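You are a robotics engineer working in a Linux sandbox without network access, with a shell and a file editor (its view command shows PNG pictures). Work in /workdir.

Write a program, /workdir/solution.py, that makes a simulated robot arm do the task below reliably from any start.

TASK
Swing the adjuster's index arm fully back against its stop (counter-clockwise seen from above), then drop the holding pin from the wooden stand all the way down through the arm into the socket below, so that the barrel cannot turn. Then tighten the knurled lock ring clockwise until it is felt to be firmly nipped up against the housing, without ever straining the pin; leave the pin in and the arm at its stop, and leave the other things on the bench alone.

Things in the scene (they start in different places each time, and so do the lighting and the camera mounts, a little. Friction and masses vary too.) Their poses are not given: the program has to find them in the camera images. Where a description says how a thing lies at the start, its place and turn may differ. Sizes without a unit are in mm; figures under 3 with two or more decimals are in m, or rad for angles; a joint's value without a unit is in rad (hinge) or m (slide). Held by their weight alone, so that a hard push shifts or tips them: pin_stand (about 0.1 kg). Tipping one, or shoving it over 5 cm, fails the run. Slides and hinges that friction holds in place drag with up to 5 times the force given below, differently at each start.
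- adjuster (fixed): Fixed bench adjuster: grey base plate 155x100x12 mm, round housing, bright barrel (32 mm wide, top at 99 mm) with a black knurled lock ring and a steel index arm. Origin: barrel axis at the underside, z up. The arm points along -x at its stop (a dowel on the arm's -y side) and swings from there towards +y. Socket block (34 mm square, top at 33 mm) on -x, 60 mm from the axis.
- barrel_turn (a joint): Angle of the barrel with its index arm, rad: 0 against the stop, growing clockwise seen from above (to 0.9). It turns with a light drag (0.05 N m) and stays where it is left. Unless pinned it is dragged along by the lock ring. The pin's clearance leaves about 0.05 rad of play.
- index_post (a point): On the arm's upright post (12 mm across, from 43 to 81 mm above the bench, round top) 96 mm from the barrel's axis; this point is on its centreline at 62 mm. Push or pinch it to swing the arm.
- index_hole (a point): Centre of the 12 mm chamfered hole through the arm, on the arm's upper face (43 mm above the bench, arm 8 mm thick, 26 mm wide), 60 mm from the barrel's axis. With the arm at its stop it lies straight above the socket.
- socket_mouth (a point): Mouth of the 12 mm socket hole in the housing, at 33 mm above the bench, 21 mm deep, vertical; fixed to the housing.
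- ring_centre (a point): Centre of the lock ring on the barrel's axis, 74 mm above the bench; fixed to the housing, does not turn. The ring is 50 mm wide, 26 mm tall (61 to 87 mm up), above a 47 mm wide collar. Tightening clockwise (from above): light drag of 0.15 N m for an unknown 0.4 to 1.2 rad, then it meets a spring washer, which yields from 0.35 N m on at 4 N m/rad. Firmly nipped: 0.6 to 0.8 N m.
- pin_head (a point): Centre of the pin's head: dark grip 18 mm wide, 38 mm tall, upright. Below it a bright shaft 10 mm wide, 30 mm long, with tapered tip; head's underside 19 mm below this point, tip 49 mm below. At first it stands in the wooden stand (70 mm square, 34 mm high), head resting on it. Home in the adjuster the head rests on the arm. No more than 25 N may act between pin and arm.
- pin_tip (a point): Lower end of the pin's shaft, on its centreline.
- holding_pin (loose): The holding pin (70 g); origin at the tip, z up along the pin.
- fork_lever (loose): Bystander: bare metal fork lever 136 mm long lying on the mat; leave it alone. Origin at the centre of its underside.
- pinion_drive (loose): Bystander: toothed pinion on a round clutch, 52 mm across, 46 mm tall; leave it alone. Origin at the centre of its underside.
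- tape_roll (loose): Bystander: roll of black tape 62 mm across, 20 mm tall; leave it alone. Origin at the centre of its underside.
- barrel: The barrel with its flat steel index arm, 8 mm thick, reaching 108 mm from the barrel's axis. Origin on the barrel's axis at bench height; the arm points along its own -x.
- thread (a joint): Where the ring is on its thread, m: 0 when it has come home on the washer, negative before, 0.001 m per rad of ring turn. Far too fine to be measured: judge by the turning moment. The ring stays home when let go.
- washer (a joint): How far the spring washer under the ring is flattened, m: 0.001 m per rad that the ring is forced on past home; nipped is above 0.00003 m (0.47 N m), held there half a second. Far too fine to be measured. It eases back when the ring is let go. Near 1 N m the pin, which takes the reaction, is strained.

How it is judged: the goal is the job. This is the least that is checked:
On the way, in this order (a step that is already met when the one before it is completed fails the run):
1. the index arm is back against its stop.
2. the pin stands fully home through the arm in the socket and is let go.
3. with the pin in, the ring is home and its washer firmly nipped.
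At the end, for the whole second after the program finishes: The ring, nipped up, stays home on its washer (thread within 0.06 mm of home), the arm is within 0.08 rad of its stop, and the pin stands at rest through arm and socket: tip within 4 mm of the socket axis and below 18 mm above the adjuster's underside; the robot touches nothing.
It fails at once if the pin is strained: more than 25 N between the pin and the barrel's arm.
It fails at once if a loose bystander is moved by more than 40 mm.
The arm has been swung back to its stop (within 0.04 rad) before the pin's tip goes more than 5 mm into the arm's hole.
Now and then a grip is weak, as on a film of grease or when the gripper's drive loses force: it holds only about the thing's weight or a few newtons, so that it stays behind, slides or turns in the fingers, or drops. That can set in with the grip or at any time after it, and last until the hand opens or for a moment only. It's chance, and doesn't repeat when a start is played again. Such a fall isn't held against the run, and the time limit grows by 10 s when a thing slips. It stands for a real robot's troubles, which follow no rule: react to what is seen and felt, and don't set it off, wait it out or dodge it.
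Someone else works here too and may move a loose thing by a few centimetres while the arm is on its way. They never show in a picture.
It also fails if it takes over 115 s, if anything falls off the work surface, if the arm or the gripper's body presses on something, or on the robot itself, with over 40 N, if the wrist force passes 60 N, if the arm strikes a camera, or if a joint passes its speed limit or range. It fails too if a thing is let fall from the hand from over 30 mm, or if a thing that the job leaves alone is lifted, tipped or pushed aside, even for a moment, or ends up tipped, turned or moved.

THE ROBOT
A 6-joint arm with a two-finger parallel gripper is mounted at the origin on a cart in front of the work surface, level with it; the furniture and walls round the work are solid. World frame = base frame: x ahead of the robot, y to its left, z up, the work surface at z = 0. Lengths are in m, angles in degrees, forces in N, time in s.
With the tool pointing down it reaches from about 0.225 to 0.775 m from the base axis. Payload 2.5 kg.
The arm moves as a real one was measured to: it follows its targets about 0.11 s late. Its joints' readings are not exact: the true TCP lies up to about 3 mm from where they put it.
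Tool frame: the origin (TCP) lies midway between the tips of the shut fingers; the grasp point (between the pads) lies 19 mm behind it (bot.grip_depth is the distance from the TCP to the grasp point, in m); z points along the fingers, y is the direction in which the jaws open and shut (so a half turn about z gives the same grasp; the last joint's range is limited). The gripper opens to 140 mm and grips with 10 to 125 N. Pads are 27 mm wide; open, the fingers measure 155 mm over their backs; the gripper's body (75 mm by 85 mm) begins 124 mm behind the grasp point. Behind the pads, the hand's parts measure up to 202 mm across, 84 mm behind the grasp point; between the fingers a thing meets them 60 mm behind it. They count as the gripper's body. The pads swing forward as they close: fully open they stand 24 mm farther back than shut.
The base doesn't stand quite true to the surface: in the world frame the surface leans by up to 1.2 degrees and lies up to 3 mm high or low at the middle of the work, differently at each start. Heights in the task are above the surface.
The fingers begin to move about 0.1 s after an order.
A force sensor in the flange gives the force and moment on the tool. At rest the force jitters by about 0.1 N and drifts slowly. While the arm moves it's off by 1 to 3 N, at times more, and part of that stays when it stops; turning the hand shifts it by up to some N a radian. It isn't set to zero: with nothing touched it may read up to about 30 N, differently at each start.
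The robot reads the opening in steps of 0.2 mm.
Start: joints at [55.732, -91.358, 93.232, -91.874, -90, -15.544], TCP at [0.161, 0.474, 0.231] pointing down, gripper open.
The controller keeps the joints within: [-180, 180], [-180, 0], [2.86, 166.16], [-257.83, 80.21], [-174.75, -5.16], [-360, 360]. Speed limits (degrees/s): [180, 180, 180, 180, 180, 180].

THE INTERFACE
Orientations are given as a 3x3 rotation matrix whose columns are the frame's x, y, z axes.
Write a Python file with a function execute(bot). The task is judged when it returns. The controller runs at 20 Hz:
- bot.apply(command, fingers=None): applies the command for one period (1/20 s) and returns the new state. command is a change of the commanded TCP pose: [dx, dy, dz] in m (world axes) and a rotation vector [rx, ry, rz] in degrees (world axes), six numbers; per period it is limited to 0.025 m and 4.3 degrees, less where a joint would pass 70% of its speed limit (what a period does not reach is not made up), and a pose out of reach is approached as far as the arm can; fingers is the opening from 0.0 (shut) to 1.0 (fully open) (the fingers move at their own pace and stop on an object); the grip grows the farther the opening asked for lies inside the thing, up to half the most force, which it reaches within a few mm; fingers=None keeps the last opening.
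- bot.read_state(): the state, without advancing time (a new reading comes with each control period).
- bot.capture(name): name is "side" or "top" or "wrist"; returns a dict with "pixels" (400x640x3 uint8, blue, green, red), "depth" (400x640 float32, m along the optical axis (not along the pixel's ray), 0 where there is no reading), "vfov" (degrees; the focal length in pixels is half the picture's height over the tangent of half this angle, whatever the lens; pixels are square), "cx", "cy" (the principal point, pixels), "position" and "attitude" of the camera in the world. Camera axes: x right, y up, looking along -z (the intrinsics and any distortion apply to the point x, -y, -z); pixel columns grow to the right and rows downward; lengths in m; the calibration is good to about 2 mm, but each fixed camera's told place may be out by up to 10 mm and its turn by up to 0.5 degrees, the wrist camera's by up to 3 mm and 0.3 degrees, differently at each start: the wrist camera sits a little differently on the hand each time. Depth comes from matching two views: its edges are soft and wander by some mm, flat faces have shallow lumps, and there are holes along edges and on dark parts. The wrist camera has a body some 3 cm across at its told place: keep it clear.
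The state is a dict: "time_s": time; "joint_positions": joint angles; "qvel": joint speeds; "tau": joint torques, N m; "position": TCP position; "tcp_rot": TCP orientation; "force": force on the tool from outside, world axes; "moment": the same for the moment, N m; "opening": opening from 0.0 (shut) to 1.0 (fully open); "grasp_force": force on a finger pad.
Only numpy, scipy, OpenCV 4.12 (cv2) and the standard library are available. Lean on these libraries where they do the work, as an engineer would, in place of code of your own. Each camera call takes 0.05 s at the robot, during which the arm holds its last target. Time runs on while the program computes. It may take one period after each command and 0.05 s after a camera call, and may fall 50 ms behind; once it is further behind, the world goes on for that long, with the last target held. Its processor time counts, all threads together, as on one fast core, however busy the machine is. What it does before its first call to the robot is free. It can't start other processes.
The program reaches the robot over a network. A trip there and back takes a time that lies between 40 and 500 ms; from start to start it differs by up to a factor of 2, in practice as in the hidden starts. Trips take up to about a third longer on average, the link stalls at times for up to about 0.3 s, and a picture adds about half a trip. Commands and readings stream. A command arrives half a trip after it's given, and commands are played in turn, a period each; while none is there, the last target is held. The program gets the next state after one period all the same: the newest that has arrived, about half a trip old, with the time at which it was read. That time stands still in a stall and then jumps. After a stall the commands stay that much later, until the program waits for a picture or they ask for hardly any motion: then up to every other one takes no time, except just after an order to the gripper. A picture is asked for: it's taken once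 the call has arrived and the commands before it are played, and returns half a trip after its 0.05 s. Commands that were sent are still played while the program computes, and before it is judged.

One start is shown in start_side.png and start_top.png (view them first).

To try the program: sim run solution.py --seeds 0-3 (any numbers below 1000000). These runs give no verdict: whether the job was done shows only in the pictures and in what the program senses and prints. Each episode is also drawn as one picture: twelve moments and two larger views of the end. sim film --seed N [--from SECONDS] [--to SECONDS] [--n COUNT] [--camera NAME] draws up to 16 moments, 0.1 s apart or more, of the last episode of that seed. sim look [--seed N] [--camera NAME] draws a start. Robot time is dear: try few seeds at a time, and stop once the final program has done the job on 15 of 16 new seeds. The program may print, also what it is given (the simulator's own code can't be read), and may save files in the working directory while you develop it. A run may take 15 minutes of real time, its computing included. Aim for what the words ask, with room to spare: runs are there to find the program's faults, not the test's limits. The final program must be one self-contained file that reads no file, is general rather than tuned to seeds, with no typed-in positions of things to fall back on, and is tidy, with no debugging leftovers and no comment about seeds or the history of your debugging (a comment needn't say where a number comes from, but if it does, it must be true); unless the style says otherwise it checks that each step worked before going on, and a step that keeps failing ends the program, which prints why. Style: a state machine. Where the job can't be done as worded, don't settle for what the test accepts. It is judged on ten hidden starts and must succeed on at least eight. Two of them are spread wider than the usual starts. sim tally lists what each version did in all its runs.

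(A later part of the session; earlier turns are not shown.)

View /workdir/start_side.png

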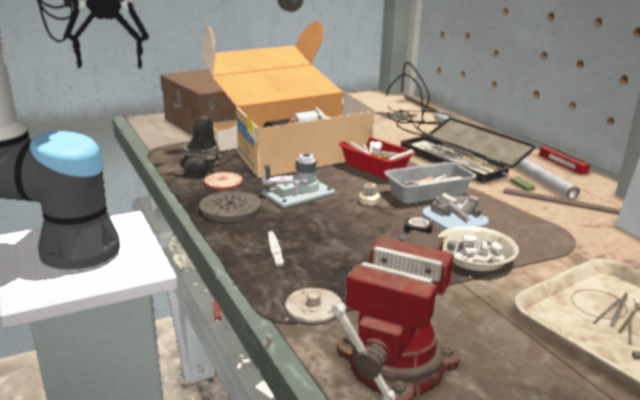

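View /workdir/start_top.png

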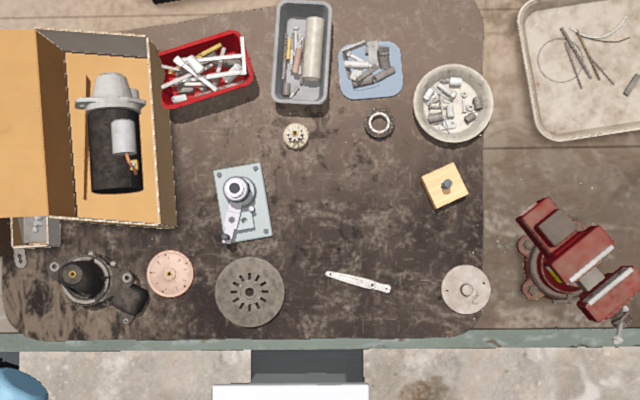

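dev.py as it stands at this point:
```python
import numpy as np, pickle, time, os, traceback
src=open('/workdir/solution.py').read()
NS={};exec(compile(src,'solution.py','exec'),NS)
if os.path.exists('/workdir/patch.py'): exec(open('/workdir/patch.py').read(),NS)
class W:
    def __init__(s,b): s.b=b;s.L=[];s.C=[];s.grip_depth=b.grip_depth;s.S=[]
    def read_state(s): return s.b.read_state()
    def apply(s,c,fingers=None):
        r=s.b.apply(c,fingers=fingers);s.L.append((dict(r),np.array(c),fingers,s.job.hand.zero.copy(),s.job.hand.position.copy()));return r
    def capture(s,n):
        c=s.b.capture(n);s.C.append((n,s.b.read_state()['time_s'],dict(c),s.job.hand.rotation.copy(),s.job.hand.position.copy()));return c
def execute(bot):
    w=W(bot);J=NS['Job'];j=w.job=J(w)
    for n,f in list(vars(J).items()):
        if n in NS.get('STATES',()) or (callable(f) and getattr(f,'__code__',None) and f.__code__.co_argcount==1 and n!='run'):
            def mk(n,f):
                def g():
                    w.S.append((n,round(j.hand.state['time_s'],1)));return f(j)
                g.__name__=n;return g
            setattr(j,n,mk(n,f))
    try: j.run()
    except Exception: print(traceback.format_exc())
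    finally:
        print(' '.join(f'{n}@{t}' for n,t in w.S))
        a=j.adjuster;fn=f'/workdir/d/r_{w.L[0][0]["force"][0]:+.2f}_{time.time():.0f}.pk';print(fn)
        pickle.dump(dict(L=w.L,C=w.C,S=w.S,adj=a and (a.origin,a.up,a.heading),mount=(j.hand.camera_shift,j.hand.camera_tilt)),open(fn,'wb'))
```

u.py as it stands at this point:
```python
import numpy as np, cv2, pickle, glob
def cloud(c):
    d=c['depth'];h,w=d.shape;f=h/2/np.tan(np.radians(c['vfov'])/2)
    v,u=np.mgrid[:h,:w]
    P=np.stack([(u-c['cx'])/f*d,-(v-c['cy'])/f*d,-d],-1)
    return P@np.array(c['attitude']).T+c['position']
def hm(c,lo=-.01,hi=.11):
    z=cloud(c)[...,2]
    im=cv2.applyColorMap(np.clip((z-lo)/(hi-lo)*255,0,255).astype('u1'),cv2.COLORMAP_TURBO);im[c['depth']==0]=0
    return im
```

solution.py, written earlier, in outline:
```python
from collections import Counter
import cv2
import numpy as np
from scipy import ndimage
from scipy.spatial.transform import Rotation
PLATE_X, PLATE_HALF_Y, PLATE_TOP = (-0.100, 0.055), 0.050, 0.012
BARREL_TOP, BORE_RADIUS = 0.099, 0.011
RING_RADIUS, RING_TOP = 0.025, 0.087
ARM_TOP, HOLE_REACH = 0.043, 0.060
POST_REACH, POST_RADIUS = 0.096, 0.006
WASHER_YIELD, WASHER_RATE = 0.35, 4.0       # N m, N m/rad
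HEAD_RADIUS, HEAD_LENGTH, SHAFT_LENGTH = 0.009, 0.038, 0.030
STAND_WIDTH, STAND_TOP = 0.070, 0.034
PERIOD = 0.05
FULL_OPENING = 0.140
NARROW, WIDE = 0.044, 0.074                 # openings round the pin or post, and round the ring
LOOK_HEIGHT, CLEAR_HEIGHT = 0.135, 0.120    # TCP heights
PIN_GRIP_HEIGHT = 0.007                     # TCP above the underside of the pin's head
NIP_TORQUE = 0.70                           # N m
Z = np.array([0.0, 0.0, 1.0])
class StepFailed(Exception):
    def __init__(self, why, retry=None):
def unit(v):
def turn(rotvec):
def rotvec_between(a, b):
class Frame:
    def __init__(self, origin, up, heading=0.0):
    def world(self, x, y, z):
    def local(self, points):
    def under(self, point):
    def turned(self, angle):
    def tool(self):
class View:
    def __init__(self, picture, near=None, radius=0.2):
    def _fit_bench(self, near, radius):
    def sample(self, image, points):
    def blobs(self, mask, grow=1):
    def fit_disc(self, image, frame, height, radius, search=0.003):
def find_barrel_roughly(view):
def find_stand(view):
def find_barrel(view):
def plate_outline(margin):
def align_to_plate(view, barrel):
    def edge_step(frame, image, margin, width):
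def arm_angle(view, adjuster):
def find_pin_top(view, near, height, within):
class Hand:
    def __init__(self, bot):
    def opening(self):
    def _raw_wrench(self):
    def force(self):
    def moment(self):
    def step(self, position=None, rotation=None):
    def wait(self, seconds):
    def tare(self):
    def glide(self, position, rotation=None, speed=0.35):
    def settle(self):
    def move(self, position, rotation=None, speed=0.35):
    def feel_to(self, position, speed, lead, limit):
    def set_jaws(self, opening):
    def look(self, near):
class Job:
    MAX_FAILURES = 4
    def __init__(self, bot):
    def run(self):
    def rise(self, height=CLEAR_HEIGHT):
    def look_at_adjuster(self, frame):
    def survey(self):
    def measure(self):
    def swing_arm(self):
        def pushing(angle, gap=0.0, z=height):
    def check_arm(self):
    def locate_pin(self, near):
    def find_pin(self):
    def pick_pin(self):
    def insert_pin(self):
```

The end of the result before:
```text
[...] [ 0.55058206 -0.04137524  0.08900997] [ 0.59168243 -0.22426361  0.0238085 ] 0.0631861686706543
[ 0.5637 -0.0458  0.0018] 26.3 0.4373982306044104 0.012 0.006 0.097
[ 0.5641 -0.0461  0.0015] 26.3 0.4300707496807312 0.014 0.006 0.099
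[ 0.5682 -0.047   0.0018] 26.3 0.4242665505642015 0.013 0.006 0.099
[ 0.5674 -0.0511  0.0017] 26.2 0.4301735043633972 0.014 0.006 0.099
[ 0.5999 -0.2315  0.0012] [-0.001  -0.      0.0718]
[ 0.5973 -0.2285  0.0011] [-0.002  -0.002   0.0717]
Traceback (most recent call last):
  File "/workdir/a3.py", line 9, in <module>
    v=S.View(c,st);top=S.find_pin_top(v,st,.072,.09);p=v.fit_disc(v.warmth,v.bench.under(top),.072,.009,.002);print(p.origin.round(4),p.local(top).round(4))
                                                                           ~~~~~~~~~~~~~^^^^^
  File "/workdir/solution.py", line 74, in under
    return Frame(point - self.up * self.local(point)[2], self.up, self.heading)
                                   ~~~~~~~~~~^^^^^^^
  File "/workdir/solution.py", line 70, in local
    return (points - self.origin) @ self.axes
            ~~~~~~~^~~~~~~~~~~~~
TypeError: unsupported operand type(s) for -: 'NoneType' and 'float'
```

```bash
cd /workdir; sim run dev.py --seeds 0-1
```

```text
seed 0: ran (51.73 s, 0.28 s of it while the program computed)
  peaks (forces smoothed over 0.04 s; joint_speed as a share of its limit): {'wrist_N': 10.91, 'joint_speed': 0.46}
  printed:
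    DBG adj [ 0.6139 -0.0092  0.0035] [-5.0e-04 -8.7e-03  1.0e+00] -27.0 arm 0.6355115244005665 mount [ 0.0012 -0.0005 -0.    ] [-0.29  0.08 -0.  ]
    DBG stop [-0.0966 -0.014   0.055 ] [ 4.8  6.5 -2. ]
    DBG arm 0.01568637577308575 [-0.0001  0.0001  0.0001] 0.0
    DBG pin [ 0.5749 -0.2225  0.0012] [-0.0002  0.001   0.0724]
    DBG pin [ 0.5752 -0.2224  0.0014] [-0.0002  0.0004  0.0725]
    DBG ins True [-0.0599  0.      0.0473] [0.1 0.6 1.6]
    DBG pin in [-0.0606 -0.0002  0.0815] 0.08140369664568962 0.0016827215214119749
    DBG nip 1.312823826025296 0.6905466746309794 [1.  1.2 5.4] [-0.0001  0.0006  0.062 ]
    DBG free 0.02250345143655832
    DBG pin in [-0.0603  0.0021  0.0815] 0.08145796370655803 0.028919949297040077
    survey@0.0 measure@0.0 swing_arm@7.7 check_arm@14.9 find_pin@16.0 pick_pin@17.9 insert_pin@23.7 check_pin@35.1 tighten@36.4 check_pin@48.6
    /workdir/d/r_+5.02_1799221545.pk
seed 1: ran (43.34 s, 0.29 s of it while the program computed)
  peaks (forces smoothed over 0.04 s; joint_speed as a share of its limit): {'wrist_N': 24.13, 'joint_speed': 0.44}
  printed:
    DBG adj [ 0.5657 -0.049   0.0015] [0.016  0.0033 0.9999] 26.3 arm 0.4220000151877983 mount [0.0012 0.003  0.    ] [-0.11  0.08  0.  ]
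    DBG stop [-0.0967 -0.0145  0.0548] [-5.7  5.6  2.6]
    DBG arm 0.004103358099923596 [-0.0001 -0.0002 -0.0001] -5.551115123125783e-17
    DBG pin [ 0.6007 -0.2369  0.0012] [-0.0004 -0.0008  0.0716]
    DBG pin [ 0.6018 -0.2376  0.0011] [-0.0006 -0.0004  0.0718]
    DBG ins False [-0.06 -0.    0.05] [-0.3 -0.5  5.6]
    DBG pin in [-0.0596 -0.0016  0.0806] 0.08071105388341275 -0.01032967622140251
    DBG nip 0.7247358916000715 0.6851313358674076 [ 0.8 -2.1  6. ] [-0.0002  0.0001  0.062 ]
    DBG free -0.03450508706328197
    DBG pin in [-0.0594  0.0024  0.081 ] 0.08107343385027539 0.019015968491042045
    survey@0.0 measure@0.0 swing_arm@7.4 check_arm@13.0 find_pin@14.0 pick_pin@15.5 insert_pin@20.9 check_pin@29.9 tighten@31.1 check_pin@40.5
    /workdir/d/r_+1.04_1799221536.pk
seed 0 drawn, picture: /workdir/pics/film_6_0.png
seed 1 drawn, picture: /workdir/pics/film_6_1.png
2 run
```

```bash
cd /workdir; cat > tr.py <<'E'
import sys
from u import *
import solution as S
D=pickle.load(open(sys.argv[1],'rb'));t0,t1=float(sys.argv[2]),float(sys.argv[3]);k=int(sys.argv[4]) if len(sys.argv)>4 else 1
A=S.Frame(*D['adj'])
np.set_printoptions(suppress=True,linewidth=200)
for s,c,f,z,p in D['L'][::k]:
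    if t0<=s['time_s']<=t1:
        R=s['tcp_rot'];w=(np.array([s['force'],s['moment']])@R-z)@R.T@A.axes
        print(f"{s['time_s']:.2f}",'cmd',(A.local(p)*1e3).round(1),'at',(A.local(s['position'])*1e3).round(2),f"yaw{S.rotvec_between(A.tool,R)[2]:.3f}",'F',w[0].round(1),'M',w[1].round(3),f"op {s['opening']*140:.1f}/{f*140:.1f} g{s['grasp_force']:.1f}")
E
f=$(ls d/r_+1.04*); python3 tr.py $f 10.5 12.6 1; echo; python3 tr.py $f 17.5 20 2; echo;  python3 tr.py $f 23 29.6 3; echo; python3 tr.py $f 33 40.5 2
cat > cs.py <<'E'
import sys
from u import *
D=pickle.load(open(sys.argv[1],'rb'));print([(i,c[0],round(c[1],1)) for i,c in enumerate(D['C'])])
z=lambda i:cv2.resize(i[130:330,220:420],None,fx=2,fy=2,interpolation=0)
I=[int(a) for a in sys.argv[2:]]
g=lambda i:(255*(i/255)**.55).astype('u1')
cv2.imwrite('m.png',np.hstack([np.vstack([z(g(D['C'][i][2]['pixels'])),z(hm(D['C'][i][2],.02,.13))]) for i in I]))
E
python3 cs.py $f 7 8 9 10
```

View /workdir/m.png

View /workdir/pics/film_6_1.png

```text
10.52 cmd [-97.3   2.3  55. ] at [-96.64  11.91  54.93] yaw-0.286 F [-0.5  1.3 -0.1] M [0.384 0.229 0.035] op 44.0/44.0 g0.4
10.57 cmd [-97.3   0.2  55. ] at [-96.87   9.86  54.94] yaw-0.265 F [-0.7  1.9 -0.9] M [0.356 0.205 0.027] op 44.0/44.0 g0.4
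10.62 cmd [-97.3  -1.9  55. ] at [-97.08   7.44  54.93] yaw-0.240 F [-0.3  0.9 -1.2] M [0.347 0.227 0.024] op 44.0/44.0 g0.4
10.68 cmd [-97.2  -3.9  55. ] at [-97.22   5.39  54.93] yaw-0.219 F [-1.4  1.6 -0.3] M [0.351 0.246 0.024] op 44.0/44.0 g0.4
10.71 cmd [-97.1  -6.   55. ] at [-97.3    4.01  54.92] yaw-0.205 F [-0.9  1.5  0. ] M [0.345 0.254 0.029] op 44.0/44.0 g0.4
10.77 cmd [-97.  -8.  55.] at [-97.36   1.61  54.92] yaw-0.180 F [-1.4  2.1 -0.4] M [0.345 0.273 0.036] op 44.0/44.0 g0.4
10.82 cmd [-96.8 -10.1  55. ] at [-97.38  -0.8   54.92] yaw-0.155 F [-0.8  2.9 -0.1] M [0.339 0.281 0.043] op 44.0/44.0 g0.4
10.85 cmd [-96.6 -12.1  55. ] at [-97.36  -1.84  54.92] yaw-0.145 F [-1.   2.9 -0. ] M [0.324 0.252 0.031] op 44.0/44.0 g0.4
10.93 cmd [-96.6 -12.1  55. ] at [-97.25  -4.93  54.92] yaw-0.113 F [-1.5  1.8 -1. ] M [0.316 0.283 0.029] op 44.0/44.0 g0.4
10.97 cmd [-96.6 -12.1  55. ] at [-97.14  -6.99  54.9 ] yaw-0.092 F [-1.   2.1  0.6] M [0.312 0.269 0.041] op 44.0/44.0 g0.4
11.03 cmd [-96.6 -12.1  55. ] at [-96.95  -9.04  54.92] yaw-0.070 F [-1.2  2.2 -0.4] M [0.287 0.303 0.046] op 44.0/44.0 g0.4
11.07 cmd [-96.6 -12.1  55. ] at [-96.8  -10.69  54.91] yaw-0.055 F [-1.4  1.8  0. ] M [0.217 0.25  0.039] op 44.0/44.0 g0.4
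11.12 cmd [-96.6 -12.1  55. ] at [-96.73 -11.5   54.9 ] yaw-0.047 F [-1.1  1.8 -0.9] M [0.233 0.258 0.032] op 44.0/44.0 g0.4
11.18 cmd [-96.6 -12.1  55. ] at [-96.7  -11.83  54.89] yaw-0.043 F [-1.4  1.8 -0.3] M [0.252 0.226 0.032] op 44.0/44.0 g0.4
11.21 cmd [-96.6 -12.1  55. ] at [-96.68 -11.92  54.9 ] yaw-0.042 F [-1.6  1.7 -0.2] M [0.254 0.229 0.025] op 44.0/44.0 g0.4
11.26 cmd [-96.6 -12.1  55. ] at [-96.67 -11.98  54.9 ] yaw-0.041 F [-1.5  1.8 -0.4] M [0.259 0.22  0.021] op 44.0/44.0 g0.4
11.32 cmd [-96.6 -12.4  55. ] at [-96.66 -12.    54.9 ] yaw-0.040 F [-1.4  1.4 -0.6] M [0.26  0.236 0.024] op 44.0/44.0 g0.4
11.38 cmd [-96.6 -12.6  55. ] at [-96.65 -12.01  54.92] yaw-0.040 F [-1.1  1.6 -0.6] M [0.263 0.226 0.035] op 44.0/44.0 g0.4
11.42 cmd [-96.6 -12.9  55. ] at [-96.64 -12.02  54.92] yaw-0.040 F [-1.7  1.7 -0.6] M [0.25  0.222 0.02 ] op 44.0/44.0 g0.4
11.47 cmd [-96.6 -13.1  55. ] at [-96.65 -12.07  54.92] yaw-0.040 F [-1.7  1.5 -0.7] M [0.272 0.238 0.024] op 44.0/44.0 g0.4
11.53 cmd [-96.6 -13.4  55. ] at [-96.65 -12.22  54.92] yaw-0.040 F [-1.6  1.8 -0.8] M [0.276 0.262 0.021] op 44.0/44.0 g0.4
11.56 cmd [-96.6 -13.6  55. ] at [-96.66 -12.35  54.92] yaw-0.040 F [-1.5  1.7 -0.6] M [0.273 0.281 0.028] op 44.0/44.0 g0.4
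11.61 cmd [-96.6 -13.7  55. ] at [-96.66 -12.58  54.91] yaw-0.040 F [-1.8  2.  -0.6] M [0.271 0.263 0.018] op 44.0/44.0 g0.4
11.68 cmd [-96.6 -13.8  55. ] at [-96.66 -12.96  54.92] yaw-0.040 F [-1.8  1.4 -0.9] M [0.271 0.264 0.028] op 44.0/44.0 g0.4
11.72 cmd [-96.6 -14.1  55. ] at [-96.66 -13.11  54.92] yaw-0.040 F [-1.7  1.4 -0.7] M [0.259 0.26  0.026] op 44.0/44.0 g0.4
11.78 cmd [-96.6 -14.3  55. ] at [-96.66 -13.37  54.91] yaw-0.040 F [-1.6  1.6 -1.2] M [0.261 0.26  0.026] op 44.0/44.0 g0.4
11.82 cmd [-96.6 -14.6  55. ] at [-96.66 -13.49  54.92] yaw-0.040 F [-1.8  1.6 -1. ] M [0.26  0.259 0.022] op 44.0/44.0 g0.4
11.86 cmd [-96.6 -14.8  55. ] at [-96.66 -13.62  54.91] yaw-0.040 F [-1.8  1.7 -0.7] M [0.264 0.264 0.022] op 44.0/44.0 g0.4
11.93 cmd [-96.6 -15.   55. ] at [-96.66 -13.88  54.92] yaw-0.040 F [-1.7  1.6 -0.7] M [0.272 0.256 0.018] op 44.0/44.0 g0.4
11.97 cmd [-96.6 -15.1  55. ] at [-96.67 -14.04  54.9 ] yaw-0.040 F [-1.7  2.1 -0.5] M [0.527 0.311 0.032] op 44.0/44.0 g0.8
12.02 cmd [-96.6 -15.4  55. ] at [-96.67 -14.15  54.87] yaw-0.040 F [-1.9  3.3  0.1] M [0.919 0.361 0.027] op 44.0/44.0 g1.4
12.07 cmd [-96.6 -15.5  55. ] at [-96.68 -14.27  54.84] yaw-0.040 F [-2.2  4.7  0.8] M [1.351 0.426 0.033] op 44.0/44.0 g2.0
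12.12 cmd [-96.6 -15.7  55. ] at [-96.67 -14.33  54.82] yaw-0.040 F [-2.2  5.3  1.4] M [1.653 0.486 0.044] op 44.0/44.0 g2.4
12.18 cmd [-96.6 -15.8  55. ] at [-96.67 -14.41  54.8 ] yaw-0.040 F [-2.8  6.6  2. ] M [1.98  0.539 0.045] op 44.0/44.0 g2.9
12.21 cmd [-96.6 -15.8  55. ] at [-96.67 -14.46  54.78] yaw-0.040 F [-2.6  7.6  2.5] M [2.218 0.581 0.053] op 44.0/44.0 g3.3
12.28 cmd [-96.6 -15.9  55. ] at [-96.67 -14.55  54.75] yaw-0.040 F [-2.8  8.7  3.5] M [2.684 0.663 0.067] op 44.0/44.0 g3.9
12.32 cmd [-96.6 -14.4  55. ] at [-96.67 -14.59  54.73] yaw-0.040 F [-2.8  9.3  4. ] M [2.884 0.712 0.063] op 44.0/44.0 g4.2
12.38 cmd [-96.6 -10.9  55. ] at [-96.66 -14.64  54.73] yaw-0.040 F [-3.3  9.8  4.3] M [3.112 0.757 0.068] op 44.0/44.0 g4.6
12.43 cmd [-96.6  -7.4  55. ] at [-96.66 -14.66  54.71] yaw-0.040 F [-3.4 10.2  4.9] M [3.212 0.765 0.072] op 44.0/44.0 g4.8
12.46 cmd [-96.6  -5.9  55. ] at [-96.61 -14.52  54.73] yaw-0.039 F [-3.3  9.   4.4] M [2.836 0.693 0.063] op 44.0/44.0 g4.2
12.53 cmd [-96.6  -5.9  56.3] at [-96.61 -13.66  54.85] yaw-0.040 F [-1.1  0.2  0.3] M [-0.112  0.036  0.008] op 44.0/44.0 g0.0
12.57 cmd [-96.6  -5.9  60.2] at [-96.58 -11.64  54.93] yaw-0.040 F [-0.7  1.3  0.5] M [-0.041  0.012  0.017] op 44.0/44.0 g0.0

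17.52 cmd [ -51.9 -184.    66.7] at [ -51.86 -184.01   76.87] yaw0.000 F [ 0.7 -0.7 -0.3] M [-0.011 -0.007 -0.002] op 44.0/44.0 g0.0
17.63 cmd [ -51.9 -184.    61.9] at [ -51.87 -183.96   71.55] yaw0.000 F [ 0.4  0.1 -0.2] M [ 0.    -0.005  0.006] op 44.0/44.0 g0.0
17.73 cmd [ -51.9 -184.    56.5] at [ -51.85 -183.99   67.47] yaw0.000 F [0.9 0.1 0.1] M [ 0.003 -0.003  0.008] op 44.0/44.0 g0.0
17.83 cmd [ -51.9 -184.    52.5] at [ -51.87 -183.96   63.04] yaw0.000 F [0.9 0.5 0.5] M [ 0.003 -0.015  0.01 ] op 44.0/44.0 g0.0
17.93 cmd [ -51.9 -184.    48. ] at [ -51.85 -183.97   58.61] yaw0.000 F [ 0.4 -0.2 -0.2] M [ 0.003  0.001 -0.005] op 44.0/44.0 g0.0
18.03 cmd [ -51.9 -184.    43.6] at [ -51.85 -184.01   53.9 ] yaw-0.000 F [ 0.5  0.1 -0.2] M [ 0.    -0.003  0.009] op 44.0/44.0 g0.0
18.13 cmd [ -51.9 -184.    40.6] at [ -51.86 -183.99   49.53] yaw0.000 F [ 0.7 -0.4  0. ] M [-0.007 -0.007 -0.003] op 44.0/44.0 g0.0
18.23 cmd [ -51.9 -184.    40.6] at [ -51.86 -183.98   44.96] yaw0.000 F [ 0.1 -0.6  0.4] M [-0.003  0.002 -0.019] op 44.0/44.0 g0.0
18.32 cmd [ -51.9 -184.    40.6] at [ -51.92 -183.87   41.57] yaw-0.000 F [ 0.2 -0.5 -0.3] M [-0.005 -0.002 -0.011] op 44.0/44.0 g0.0
18.72 cmd [ -51.9 -184.    40.6] at [ -51.87 -183.97   40.58] yaw0.000 F [ 0.3 -0.1  0.1] M [-0.002 -0.001 -0.002] op 44.0/44.0 g0.0
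18.83 cmd [ -51.9 -184.    40.6] at [ -51.86 -183.97   40.57] yaw0.000 F [-0.3  0.2  0.1] M [ 0.    -0.001  0.003] op 44.0/14.0 g0.0
18.93 cmd [ -51.9 -184.    40.6] at [ -51.87 -183.98   40.59] yaw0.000 F [ 0.2 -0.2  0.2] M [ 0.002 -0.009 -0.003] op 44.0/14.0 g0.0
19.02 cmd [ -51.9 -184.    40.6] at [ -51.86 -183.96   40.58] yaw0.000 F [-0.2 -0.2  0.4] M [-0.005 -0.004 -0.002] op 36.0/14.0 g0.0
19.12 cmd [ -51.9 -184.    40.6] at [ -51.82 -184.09   40.74] yaw0.000 F [-1.2  0.3  1.6] M [ 0.142  0.14  -0.005] op 15.8/14.0 g39.7
19.23 cmd [ -51.9 -184.    40.6] at [ -51.81 -184.1    40.77] yaw0.000 F [-0.2 -0.3  1.8] M [-0.021  0.031 -0.   ] op 15.6/14.0 g42.8
19.32 cmd [ -51.9 -184.    40.6] at [ -51.81 -184.11   40.78] yaw0.000 F [-0.2 -0.2  1.9] M [-0.019  0.016 -0.002] op 15.6/14.0 g42.8
19.43 cmd [ -51.9 -184.    40.6] at [ -51.81 -184.12   40.79] yaw-0.000 F [-0.1 -0.2  2.1] M [-0.013  0.018 -0.006] op 15.6/14.0 g42.8
19.77 cmd [ -51.9 -184.    40.6] at [ -51.8  -184.1    40.78] yaw0.000 F [-0.1 -0.3  1.7] M [-0.018  0.019  0.003] op 15.6/14.0 g42.8
19.88 cmd [ -51.9 -184.    43.4] at [ -51.81 -184.1    40.79] yaw-0.000 F [ 0.1 -0.2  2.1] M [-0.007  0.029 -0.006] op 15.6/14.0 g42.8
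20.00 cmd [ -51.9 -184.    50.8] at [ -51.9  -183.91   41.  ] yaw0.000 F [ 0.1  0.  -1.4] M [ 0.01  -0.006 -0.001] op 15.6/14.0 g42.6

23.08 cmd [-60.  -0.  84.] at [-60.03   0.04  83.94] yaw0.000 F [ 0.8  0.3 -0.3] M [ 0.005 -0.013  0.009] op 15.6/14.0 g42.6
23.23 cmd [-60.   -0.   83.4] at [-60.03   0.03  83.96] yaw0.000 F [ 0.2 -0.   0. ] M [-0.005  0.001 -0.   ] op 15.6/14.0 g42.6
23.38 cmd [-60.   -0.   81.9] at [-60.01   0.    83.68] yaw-0.000 F [ 0.2 -0.   0.4] M [0.002 0.001 0.009] op 15.6/14.0 g42.6
23.53 cmd [-60.   -0.   81.2] at [-60.05   0.06  82.25] yaw0.000 F [ 0.2 -0.  -0.4] M [0.008 0.007 0.008] op 15.6/14.0 g42.6
23.68 cmd [-60.   -0.   80.1] at [-60.02   0.03  81.65] yaw0.000 F [-0.  -0.1 -0.1] M [-0.002 -0.    -0.001] op 15.6/14.0 g42.6
23.83 cmd [-60.   -0.   79.3] at [-60.03   0.05  80.39] yaw0.000 F [ 0.2 -1.1 -0.2] M [-0.002  0.007 -0.007] op 15.6/14.0 g42.6
23.96 cmd [-60.   -0.   78.1] at [-60.04   0.04  79.75] yaw0.000 F [ 0.5 -0.7 -0.8] M [ 0.003  0.012 -0.006] op 15.6/14.0 g42.6
24.14 cmd [-60.   -0.   77.2] at [-60.04   0.05  78.42] yaw0.000 F [-0.1 -0.2 -0.9] M [-0.001 -0.004 -0.006] op 15.6/14.0 g42.6
24.28 cmd [-60.   -0.   76.1] at [-60.03   0.03  77.66] yaw-0.000 F [-0.2 -0.3 -0.1] M [ 0.004  0.    -0.009] op 15.6/14.0 g42.6
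24.43 cmd [-60.   -0.   75.3] at [-60.04   0.04  76.51] yaw0.000 F [-0.5 -0.  -0.6] M [0.002 0.01  0.001] op 15.6/14.0 g42.6
24.57 cmd [-60.   -0.   74.2] at [-60.03   0.04  75.7 ] yaw0.000 F [-0.2 -0.4 -0.6] M [0.009 0.011 0.001] op 15.6/14.0 g42.6
24.73 cmd [-60.   -0.   73.3] at [-60.04   0.03  74.6 ] yaw-0.000 F [ 0.3 -0.1 -0.4] M [-0.002  0.007 -0.008] op 15.6/14.0 g42.6
24.88 cmd [-60.   -0.   72.3] at [-60.03   0.03  73.68] yaw0.000 F [-0.1 -0.8 -0.1] M [-0.001  0.005 -0.009] op 15.6/14.0 g42.6
25.03 cmd [-60.   -0.   71.4] at [-60.03   0.05  72.65] yaw0.000 F [ 0.4 -0.7 -0.5] M [-0.002  0.01  -0.006] op 15.6/14.0 g42.6
25.18 cmd [-60.   -0.   70.4] at [-60.03   0.04  71.78] yaw0.000 F [ 0.7 -0.6  0.1] M [-0.007 -0.003 -0.008] op 15.6/14.0 g42.6
25.33 cmd [-60.    0.   69.4] at [-60.03   0.05  70.73] yaw0.000 F [ 0.5 -0.3 -0.1] M [0.002 0.006 0.003] op 15.6/14.0 g42.6
25.48 cmd [-60.    0.   68.5] at [-60.03   0.04  69.83] yaw0.000 F [ 0.4 -0.1 -0.3] M [-0.001  0.008 -0.002] op 15.6/14.0 g42.6
25.63 cmd [-60.    0.   67.5] at [-60.03   0.04  68.81] yaw-0.000 F [ 0.  -0.6 -0.3] M [ 0.004  0.008 -0.006] op 15.6/14.0 g42.6
25.78 cmd [-60.    0.   66.5] at [-60.03   0.05  67.83] yaw0.000 F [ 0.5 -0.3 -0.1] M [-0.002  0.005 -0.004] op 15.6/14.0 g42.6
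25.93 cmd [-60.    0.   65.6] at [-60.03   0.05  66.84] yaw0.000 F [ 0.4  0.1 -0.2] M [-0.007  0.009  0.006] op 15.6/14.0 g42.6
26.07 cmd [-60.    0.   64.6] at [-60.03   0.05  65.97] yaw0.000 F [ 0.2 -0.9 -0.6] M [ 0.007  0.017 -0.011] op 15.6/14.0 g42.6
26.23 cmd [-60.    0.   63.6] at [-60.04   0.04  64.93] yaw0.000 F [ 0.3 -0.9 -0.9] M [ 0.009  0.02  -0.002] op 15.6/14.0 g42.6
26.38 cmd [-60.    0.   62.6] at [-60.04   0.04  63.97] yaw0.000 F [ 0.1 -0.5 -0.5] M [ 0.004  0.018 -0.008] op 15.6/14.0 g42.6
26.53 cmd [-60.    0.   61.8] at [-60.03   0.04  62.98] yaw0.000 F [-0.5 -1.  -1. ] M [ 0.004  0.009 -0.013] op 15.6/14.0 g42.6
26.68 cmd [-60.    0.   60.6] at [-60.04   0.04  62.02] yaw0.000 F [ 0.1 -0.7 -0.1] M [-0.002  0.012 -0.01 ] op 15.6/14.0 g42.6
26.80 cmd [-60.    0.   59.7] at [-60.04   0.04  61.26] yaw0.000 F [-0.6 -1.  -0. ] M [-0.004  0.008 -0.017] op 15.6/14.0 g42.6
26.99 cmd [-60.    0.   59.3] at [-60.03   0.05  60.01] yaw0.000 F [ 0.1 -0.4 -0.8] M [-0.001  0.01  -0.006] op 15.6/14.0 g42.6
27.13 cmd [-60.    0.   58.1] at [-60.03   0.03  59.51] yaw-0.000 F [-0.  -1.  -0.7] M [-0.002  0.019 -0.014] op 15.6/14.0 g42.6
27.26 cmd [-60.    0.   57.3] at [-60.02   0.02  58.7 ] yaw-0.000 F [-0.5 -0.9 -0.9] M [-0.002  0.013 -0.013] op 15.6/14.0 g42.6
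27.43 cmd [-60.    0.   56.2] at [-60.05   0.05  57.47] yaw0.000 F [-0.2 -0.4 -0.8] M [-0.002  0.02  -0.   ] op 15.6/14.0 g42.6
27.57 cmd [-60.    0.   55.3] at [-60.03   0.03  56.64] yaw0.000 F [-0.1 -0.4 -0.6] M [-0.003  0.008 -0.009] op 15.6/14.0 g42.6
27.74 cmd [-60.    0.   54.3] at [-60.04   0.05  55.44] yaw-0.000 F [-0.3 -0.4  0.2] M [ 0.003  0.008 -0.008] op 15.6/14.0 g42.6
27.88 cmd [-60.    0.   53.2] at [-60.03   0.04  54.64] yaw0.000 F [-0.  -0.2 -0.7] M [0.002 0.009 0.002] op 15.6/14.0 g42.6
28.03 cmd [-60.    0.   52.2] at [-60.04   0.05  53.47] yaw-0.000 F [ 0.4 -0.5 -0.2] M [-0.003  0.007  0.007] op 15.6/14.0 g42.6
28.18 cmd [-60.    0.   51.2] at [-60.03   0.03  52.55] yaw-0.000 F [ 0.5 -0.6 -0.5] M [ 0.003  0.013 -0.005] op 15.6/14.0 g42.6
28.33 cmd [-60.    0.   50.2] at [-60.04   0.05  51.46] yaw0.000 F [ 0.5 -1.3 -0.8] M [-0.008  0.002 -0.007] op 15.6/14.0 g42.6
28.48 cmd [-60.    0.   49.4] at [-60.04   0.04  50.51] yaw0.000 F [ 0.  -1.1 -0.2] M [ 0.002  0.007 -0.014] op 15.6/14.0 g42.6
28.63 cmd [-60.    0.   48.2] at [-59.84  -0.17  49.92] yaw0.000 F [-1.1  0.5  8. ] M [ 0.426  0.404 -0.005] op 15.6/14.0 g43.2
28.78 cmd [-60.    0.   48.2] at [-59.49  -0.59  49.68] yaw0.000 F [-2.9  2.5 20.7] M [ 1.224  1.125 -0.012] op 15.6/14.0 g44.5
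28.93 cmd [-60.    0.   48.2] at [-59.44  -0.64  49.65] yaw0.000 F [-3.9  3.5 23.2] M [ 1.577  1.481 -0.006] op 15.6/14.0 g44.7
29.08 cmd [-60.    0.   48.2] at [-59.44  -0.64  49.66] yaw0.000 F [-4.   3.5 23.3] M [ 1.585  1.5   -0.012] op 15.6/44.0 g44.7
29.23 cmd [-60.    0.   48.2] at [-59.43  -0.63  49.65] yaw0.000 F [-4.1  3.3 23.1] M [ 1.577  1.491 -0.008] op 15.6/44.0 g44.7
29.38 cmd [-60.    0.   48.2] at [-60.    -0.01  48.27] yaw0.000 F [-0.4 -0.1  0.4] M [ 0.004  0.008 -0.007] op 43.7/44.0 g0.0
29.52 cmd [-60.    0.   53.9] at [-60.     0.    48.19] yaw0.000 F [-0.6 -0.4  0.4] M [ 0.005  0.002 -0.008] op 44.0/44.0 g0.0

33.08 cmd [-0.   0.  78.3] at [ 0.03 -0.02 88.45] yaw0.600 F [0.2 0.1 0.3] M [0.002 0.001 0.005] op 74.0/74.0 g0.0
33.18 cmd [-0.   0.  73.4] at [-0.01  0.   83.36] yaw0.600 F [0.7 0.  1.2] M [ 0.014 -0.016  0.003] op 74.0/74.0 g0.0
33.28 cmd [-0.   0.  68.4] at [-0.01  0.   79.06] yaw0.600 F [ 1.  -0.4  0.6] M [ 0.003 -0.01  -0.006] op 74.0/74.0 g0.0
33.37 cmd [-0.   0.  64.1] at [ 0.03 -0.03 75.25] yaw0.600 F [ 0.6 -0.1  0.4] M [ 0.     0.001 -0.008] op 74.0/74.0 g0.0
33.49 cmd [-0.  0. 62.] at [-0.01  0.01 69.02] yaw0.600 F [ 0.3  1.  -0. ] M [0.008 0.001 0.012] op 74.0/74.0 g0.0
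33.58 cmd [-0.  0. 62.] at [-0.   -0.   65.25] yaw0.600 F [0.1 0.6 0.1] M [ 0.002  0.003 -0.003] op 74.0/74.0 g0.0
33.68 cmd [-0.  0. 62.] at [-0.06  0.07 62.71] yaw0.600 F [ 0.7 -0.3 -0.2] M [ 0.013  0.005 -0.004] op 74.0/74.0 g0.0
33.78 cmd [-0.  0. 62.] at [-0.04  0.04 62.07] yaw0.600 F [ 1.  -0.2 -0.1] M [-0.    -0.006 -0.004] op 74.0/74.0 g0.0
33.88 cmd [-0.  0. 62.] at [-0.01  0.01 62.01] yaw0.600 F [ 0.7 -0.   0.1] M [ 0.    -0.002 -0.003] op 74.0/74.0 g0.0
33.99 cmd [-0.  0. 62.] at [-0.  0. 62.] yaw0.600 F [ 0.9 -0.3  0.1] M [ 0.004 -0.006 -0.   ] op 74.0/74.0 g0.0
34.07 cmd [-0.  0. 62.] at [-0.    0.01 62.  ] yaw0.600 F [-0.2 -0.2  0.1] M [ 0.003  0.007 -0.007] op 74.0/42.0 g0.0
34.18 cmd [-0.  0. 62.] at [-0.01  0.01 61.99] yaw0.600 F [ 0.3 -0.1  0.2] M [ 0.003 -0.005 -0.007] op 74.0/42.0 g0.0
34.27 cmd [-0.  0. 62.] at [-0.   -0.   62.01] yaw0.600 F [-0.   0.2  0.2] M [-0.002 -0.006 -0.004] op 69.9/42.0 g0.0
34.38 cmd [-0.  0. 62.] at [ 0.18 -0.21 62.31] yaw0.600 F [-4.5  3.6 11.3] M [1.381 1.392 0.017] op 46.8/42.0 g62.6
34.48 cmd [-0.  0. 62.] at [ 0.11 -0.13 62.43] yaw0.600 F [-2.1  1.5  6.5] M [0.481 0.573 0.01 ] op 46.8/42.0 g62.3
34.59 cmd [-0.  0. 62.] at [ 0.11 -0.12 62.43] yaw0.600 F [-1.9  1.6  6.5] M [0.48  0.569 0.011] op 46.8/42.0 g62.3
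34.68 cmd [-0.  0. 62.] at [ 0.12 -0.13 62.44] yaw0.600 F [-2.   1.7  6.4] M [0.464 0.578 0.009] op 46.8/42.0 g62.3
34.78 cmd [-0.  0. 62.] at [ 0.11 -0.12 62.44] yaw0.600 F [-2.   1.7  6.3] M [0.47  0.569 0.015] op 46.8/42.0 g62.3
34.88 cmd [-0.  0. 62.] at [ 0.11 -0.13 62.44] yaw0.600 F [-2.2  1.9  6.9] M [0.471 0.571 0.009] op 46.8/42.0 g62.3
34.98 cmd [-0.  0. 62.] at [ 0.12 -0.14 62.44] yaw0.600 F [-2.   1.7  6.2] M [0.472 0.573 0.013] op 46.8/42.0 g62.3
35.08 cmd [-0.  0. 62.] at [ 0.11 -0.13 62.44] yaw0.600 F [-2.   1.6  6.3] M [0.463 0.574 0.016] op 46.8/42.0 g62.3
35.18 cmd [-0.  0. 62.] at [ 0.11 -0.13 62.44] yaw0.597 F [-2.4  1.3  6.6] M [0.467 0.573 0.082] op 46.8/42.0 g62.2
35.29 cmd [-0.  0. 62.] at [ 0.11 -0.13 62.44] yaw0.577 F [-1.9  1.3  6. ] M [0.442 0.568 0.083] op 46.8/42.0 g62.2
35.38 cmd [-0.  0. 62.] at [ 0.11 -0.12 62.45] yaw0.557 F [-1.6  1.1  6.3] M [0.424 0.556 0.156] op 46.8/42.0 g62.2
35.48 cmd [-0.  0. 62.] at [ 0.1  -0.12 62.44] yaw0.530 F [-1.6  0.8  6.8] M [0.415 0.521 0.158] op 46.8/42.0 g62.2
35.58 cmd [-0.1  0.  62. ] at [ 0.1  -0.11 62.44] yaw0.506 F [-1.9  0.5  6.2] M [0.407 0.517 0.152] op 46.8/42.0 g62.2
35.68 cmd [-0.1  0.  62. ] at [ 0.09 -0.11 62.44] yaw0.481 F [-1.2  0.6  6.7] M [0.39  0.476 0.151] op 46.8/42.0 g62.2
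35.77 cmd [-0.1  0.  62. ] at [ 0.09 -0.11 62.45] yaw0.460 F [-1.3  0.8  7. ] M [0.378 0.456 0.152] op 46.8/42.0 g62.2
35.88 cmd [-0.1  0.  62. ] at [ 0.09 -0.11 62.44] yaw0.433 F [-1.2  0.7  6.5] M [0.375 0.449 0.15 ] op 46.8/42.0 g62.2
35.97 cmd [-0.1  0.1 62. ] at [ 0.08 -0.1  62.44] yaw0.410 F [-1.2  0.3  6.8] M [0.382 0.434 0.149] op 46.8/42.0 g62.2
36.08 cmd [-0.1  0.1 62. ] at [ 0.08 -0.1  62.44] yaw0.381 F [-1.1  0.1  6.1] M [0.374 0.429 0.151] op 46.8/42.0 g62.2
36.17 cmd [-0.1  0.1 62. ] at [ 0.07 -0.1  62.44] yaw0.358 F [-1.4  0.1  6.2] M [0.369 0.417 0.143] op 46.8/42.0 g62.2
36.27 cmd [-0.1  0.1 62. ] at [ 0.07 -0.09 62.44] yaw0.333 F [-1.1  0.3  6.3] M [0.363 0.393 0.138] op 46.8/42.0 g62.2
36.38 cmd [-0.1  0.1 62. ] at [ 0.07 -0.09 62.45] yaw0.306 F [-0.8 -0.4  6.7] M [0.364 0.383 0.142] op 46.8/42.0 g62.2
36.48 cmd [-0.1  0.1 62. ] at [ 0.07 -0.09 62.45] yaw0.281 F [-0.7 -0.5  5.7] M [0.362 0.379 0.129] op 46.8/42.0 g62.1
36.58 cmd [-0.1  0.  62. ] at [ 0.06 -0.08 62.43] yaw0.258 F [-0.6 -0.7  5.9] M [0.365 0.372 0.132] op 46.8/42.0 g62.1
36.68 cmd [-0.1  0.  62. ] at [ 0.07 -0.09 62.45] yaw0.231 F [-1.  -0.9  6.7] M [0.368 0.348 0.127] op 46.8/42.0 g62.1
36.77 cmd [-0.1  0.  62. ] at [ 0.07 -0.09 62.45] yaw0.208 F [-0.  -0.8  5.8] M [0.38  0.347 0.133] op 46.8/42.0 g62.1
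36.88 cmd [-0.1  0.  62. ] at [ 0.06 -0.08 62.44] yaw0.181 F [-1.7 -1.   6.2] M [0.39  0.345 0.123] op 46.8/42.0 g62.1
36.98 cmd [-0.1  0.  62. ] at [ 0.07 -0.09 62.45] yaw0.156 F [-0.8 -0.7  6.5] M [0.402 0.321 0.129] op 46.8/42.0 g62.1
37.08 cmd [-0.1  0.  62. ] at [ 0.07 -0.08 62.44] yaw0.131 F [-1.  -0.7  6.7] M [0.404 0.31  0.127] op 46.8/42.0 g62.1
37.18 cmd [-0.1  0.  62. ] at [ 0.06 -0.09 62.45] yaw0.106 F [-0.4 -0.6  5.9] M [0.408 0.307 0.125] op 46.8/42.0 g62.1
37.28 cmd [-0.1  0.  62. ] at [ 0.05 -0.08 62.44] yaw0.081 F [-0.6 -0.9  6.1] M [0.42  0.3   0.117] op 46.8/42.0 g62.1
37.37 cmd [-0.1  0.  62. ] at [ 0.06 -0.08 62.45] yaw0.060 F [ 0.  -0.3  6.2] M [0.43  0.303 0.118] op 46.8/42.0 g62.1
37.48 cmd [-0.1  0.  62. ] at [ 0.05 -0.09 62.44] yaw0.031 F [ 0.1 -1.2  5.9] M [0.442 0.284 0.123] op 46.8/42.0 g62.1
37.58 cmd [-0.1  0.  62. ] at [ 0.07 -0.09 62.45] yaw0.006 F [-0.5 -0.8  6.3] M [0.446 0.283 0.118] op 46.8/42.0 g62.1
37.68 cmd [-0.2  0.  62. ] at [ 0.06 -0.08 62.45] yaw-0.019 F [-0.1 -1.2  5.8] M [0.436 0.29  0.321] op 46.8/42.0 g62.2
37.78 cmd [-0.2 -0.  62. ] at [ 0.05 -0.09 62.44] yaw-0.044 F [-0.2 -1.4  6.5] M [0.421 0.301 0.413] op 46.8/42.0 g62.2
37.88 cmd [-0.2 -0.  62. ] at [ 0.06 -0.09 62.45] yaw-0.069 F [-0.  -1.4  6.3] M [0.416 0.292 0.519] op 46.8/42.0 g62.2
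37.98 cmd [-0.2 -0.  62. ] at [ 0.06 -0.09 62.44] yaw-0.094 F [-0.5 -1.3  5.8] M [0.409 0.304 0.596] op 46.8/42.0 g62.2
38.08 cmd [-0.2 -0.  62. ] at [ 0.06 -0.09 62.44] yaw-0.110 F [-0.5 -1.6  5.9] M [0.407 0.31  0.642] op 46.8/42.0 g62.2
38.17 cmd [-0.2 -0.  62. ] at [ 0.06 -0.09 62.44] yaw-0.114 F [ 0.  -1.7  6.1] M [0.414 0.32  0.658] op 46.8/42.0 g62.2
38.28 cmd [-0.2 -0.  62. ] at [ 0.06 -0.1  62.44] yaw-0.119 F [ 0.1 -2.3  6.3] M [0.423 0.302 0.684] op 46.8/42.0 g62.2
38.38 cmd [-0.2 -0.  62. ] at [ 0.06 -0.09 62.44] yaw-0.123 F [-0.  -2.3  6.1] M [0.428 0.306 0.677] op 46.8/42.0 g62.2
38.49 cmd [-0.2 -0.  62. ] at [ 0.06 -0.09 62.44] yaw-0.124 F [-0.  -2.4  5.9] M [0.449 0.311 0.689] op 46.8/42.0 g62.2
38.58 cmd [-0.2 -0.  62. ] at [ 0.06 -0.09 62.44] yaw-0.124 F [-0.6 -2.3  5.6] M [0.444 0.312 0.69 ] op 46.8/42.0 g62.2
38.69 cmd [-0.2 -0.  62. ] at [ 0.06 -0.1  62.44] yaw-0.124 F [-0.1 -2.5  5.7] M [0.457 0.313 0.693] op 46.8/42.0 g62.2
38.77 cmd [-0.2 -0.  62. ] at [ 0.06 -0.09 62.44] yaw-0.124 F [ 0.2 -2.1  6. ] M [0.458 0.316 0.685] op 46.8/42.0 g62.2
38.89 cmd [-0.2 -0.  62. ] at [ 0.06 -0.1  62.45] yaw-0.124 F [-0.  -2.6  6. ] M [0.445 0.317 0.694] op 46.8/42.0 g62.2
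38.98 cmd [-0.2 -0.  62. ] at [ 0.06 -0.09 62.44] yaw-0.124 F [-0.2 -2.5  5.7] M [0.457 0.315 0.687] op 46.8/42.0 g62.2
39.08 cmd [-0.2 -0.  62. ] at [ 0.06 -0.09 62.44] yaw-0.124 F [-0.4 -2.3  5.6] M [0.447 0.314 0.688] op 46.8/42.0 g62.2
39.18 cmd [-0.2 -0.  62. ] at [ 0.06 -0.09 62.44] yaw-0.124 F [-0.1 -2.3  6.3] M [0.449 0.306 0.684] op 46.8/42.0 g62.2
39.28 cmd [-0.2 -0.  62. ] at [ 0.06 -0.1  62.45] yaw-0.124 F [-0.3 -2.2  6. ] M [0.456 0.313 0.685] op 46.8/42.0 g62.2
39.38 cmd [-0.2 -0.  62. ] at [ 0.07 -0.09 62.44] yaw-0.124 F [ 0.2 -2.4  5.7] M [0.442 0.317 0.682] op 46.8/74.0 g62.2
39.48 cmd [-0.2 -0.  62. ] at [ 0.06 -0.09 62.44] yaw-0.124 F [-0.1 -2.6  5.8] M [0.458 0.311 0.678] op 46.8/74.0 g62.2
39.58 cmd [-0.2 -0.  62. ] at [-0.09  0.03 62.18] yaw-0.124 F [ 0.9 -3.9 -0.7] M [-0.063 -0.01  -0.041] op 52.8/74.0 g0.0
39.68 cmd [-0.2 -0.  62. ] at [-0.16 -0.03 62.02] yaw-0.125 F [ 1.1 -3.2  0.2] M [ 0.004 -0.021 -0.045] op 73.5/74.0 g0.0
39.77 cmd [-0.2 -0.  62. ] at [-0.17 -0.04 62.  ] yaw-0.125 F [ 1.  -2.9 -0. ] M [ 0.003 -0.02  -0.034] op 74.0/74.0 g0.0
39.85 cmd [-0.2 -0.  62. ] at [-0.17 -0.04 62.  ] yaw-0.125 F [ 1.2 -3.2 -0.2] M [ 0.007 -0.018 -0.037] op 74.0/74.0 g0.0
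39.98 cmd [-0.2 -0.  62. ] at [-0.16 -0.03 61.99] yaw-0.125 F [ 1. -3. -0.] M [ 0.001 -0.017 -0.035] op 74.0/74.0 g0.0
40.08 cmd [-0.2 -0.  63.4] at [-0.16 -0.05 62.01] yaw-0.125 F [ 0.8 -3.3  0.1] M [ 0.008 -0.024 -0.043] op 74.0/74.0 g0.0
40.18 cmd [-0.2 -0.  74. ] at [-0.17 -0.02 62.04] yaw-0.125 F [ 1.  -3.3 -0.6] M [-0.005 -0.021 -0.042] op 74.0/74.0 g0.0
40.28 cmd [-0.2 -0.  91. ] at [-0.33  0.14 64.48] yaw-0.125 F [ 0.6 -2.2 -1.7] M [ 0.018  0.001 -0.035] op 74.0/74.0 g0.0
40.38 cmd [ -0.2  -0.  108. ] at [-0.33  0.18 73.27] yaw-0.125 F [ 0.6 -2.6 -0. ] M [ 0.001 -0.026 -0.026] op 74.0/74.0 g0.0
40.48 cmd [ -0.2  -0.  118.6] at [-0.17 -0.02 90.31] yaw-0.125 F [ 0.3 -2.5 -0.6] M [ 0.009 -0.013 -0.035] op 74.0/74.0 g0.0
[(0, 'top', 0.2), (1, 'wrist', 4.2), (2, 'wrist', 6.7), (3, 'wrist', 7.0), (4, 'wrist', 7.3), (5, 'wrist', 13.9), (6, 'wrist', 15.5), (7, 'wrist', 16.8), (8, 'wrist', 18.7), (9, 'wrist', 19.7), (10, 'wrist', 22.9), (11, 'wrist', 31.0), (12, 'wrist', 41.9)]
```

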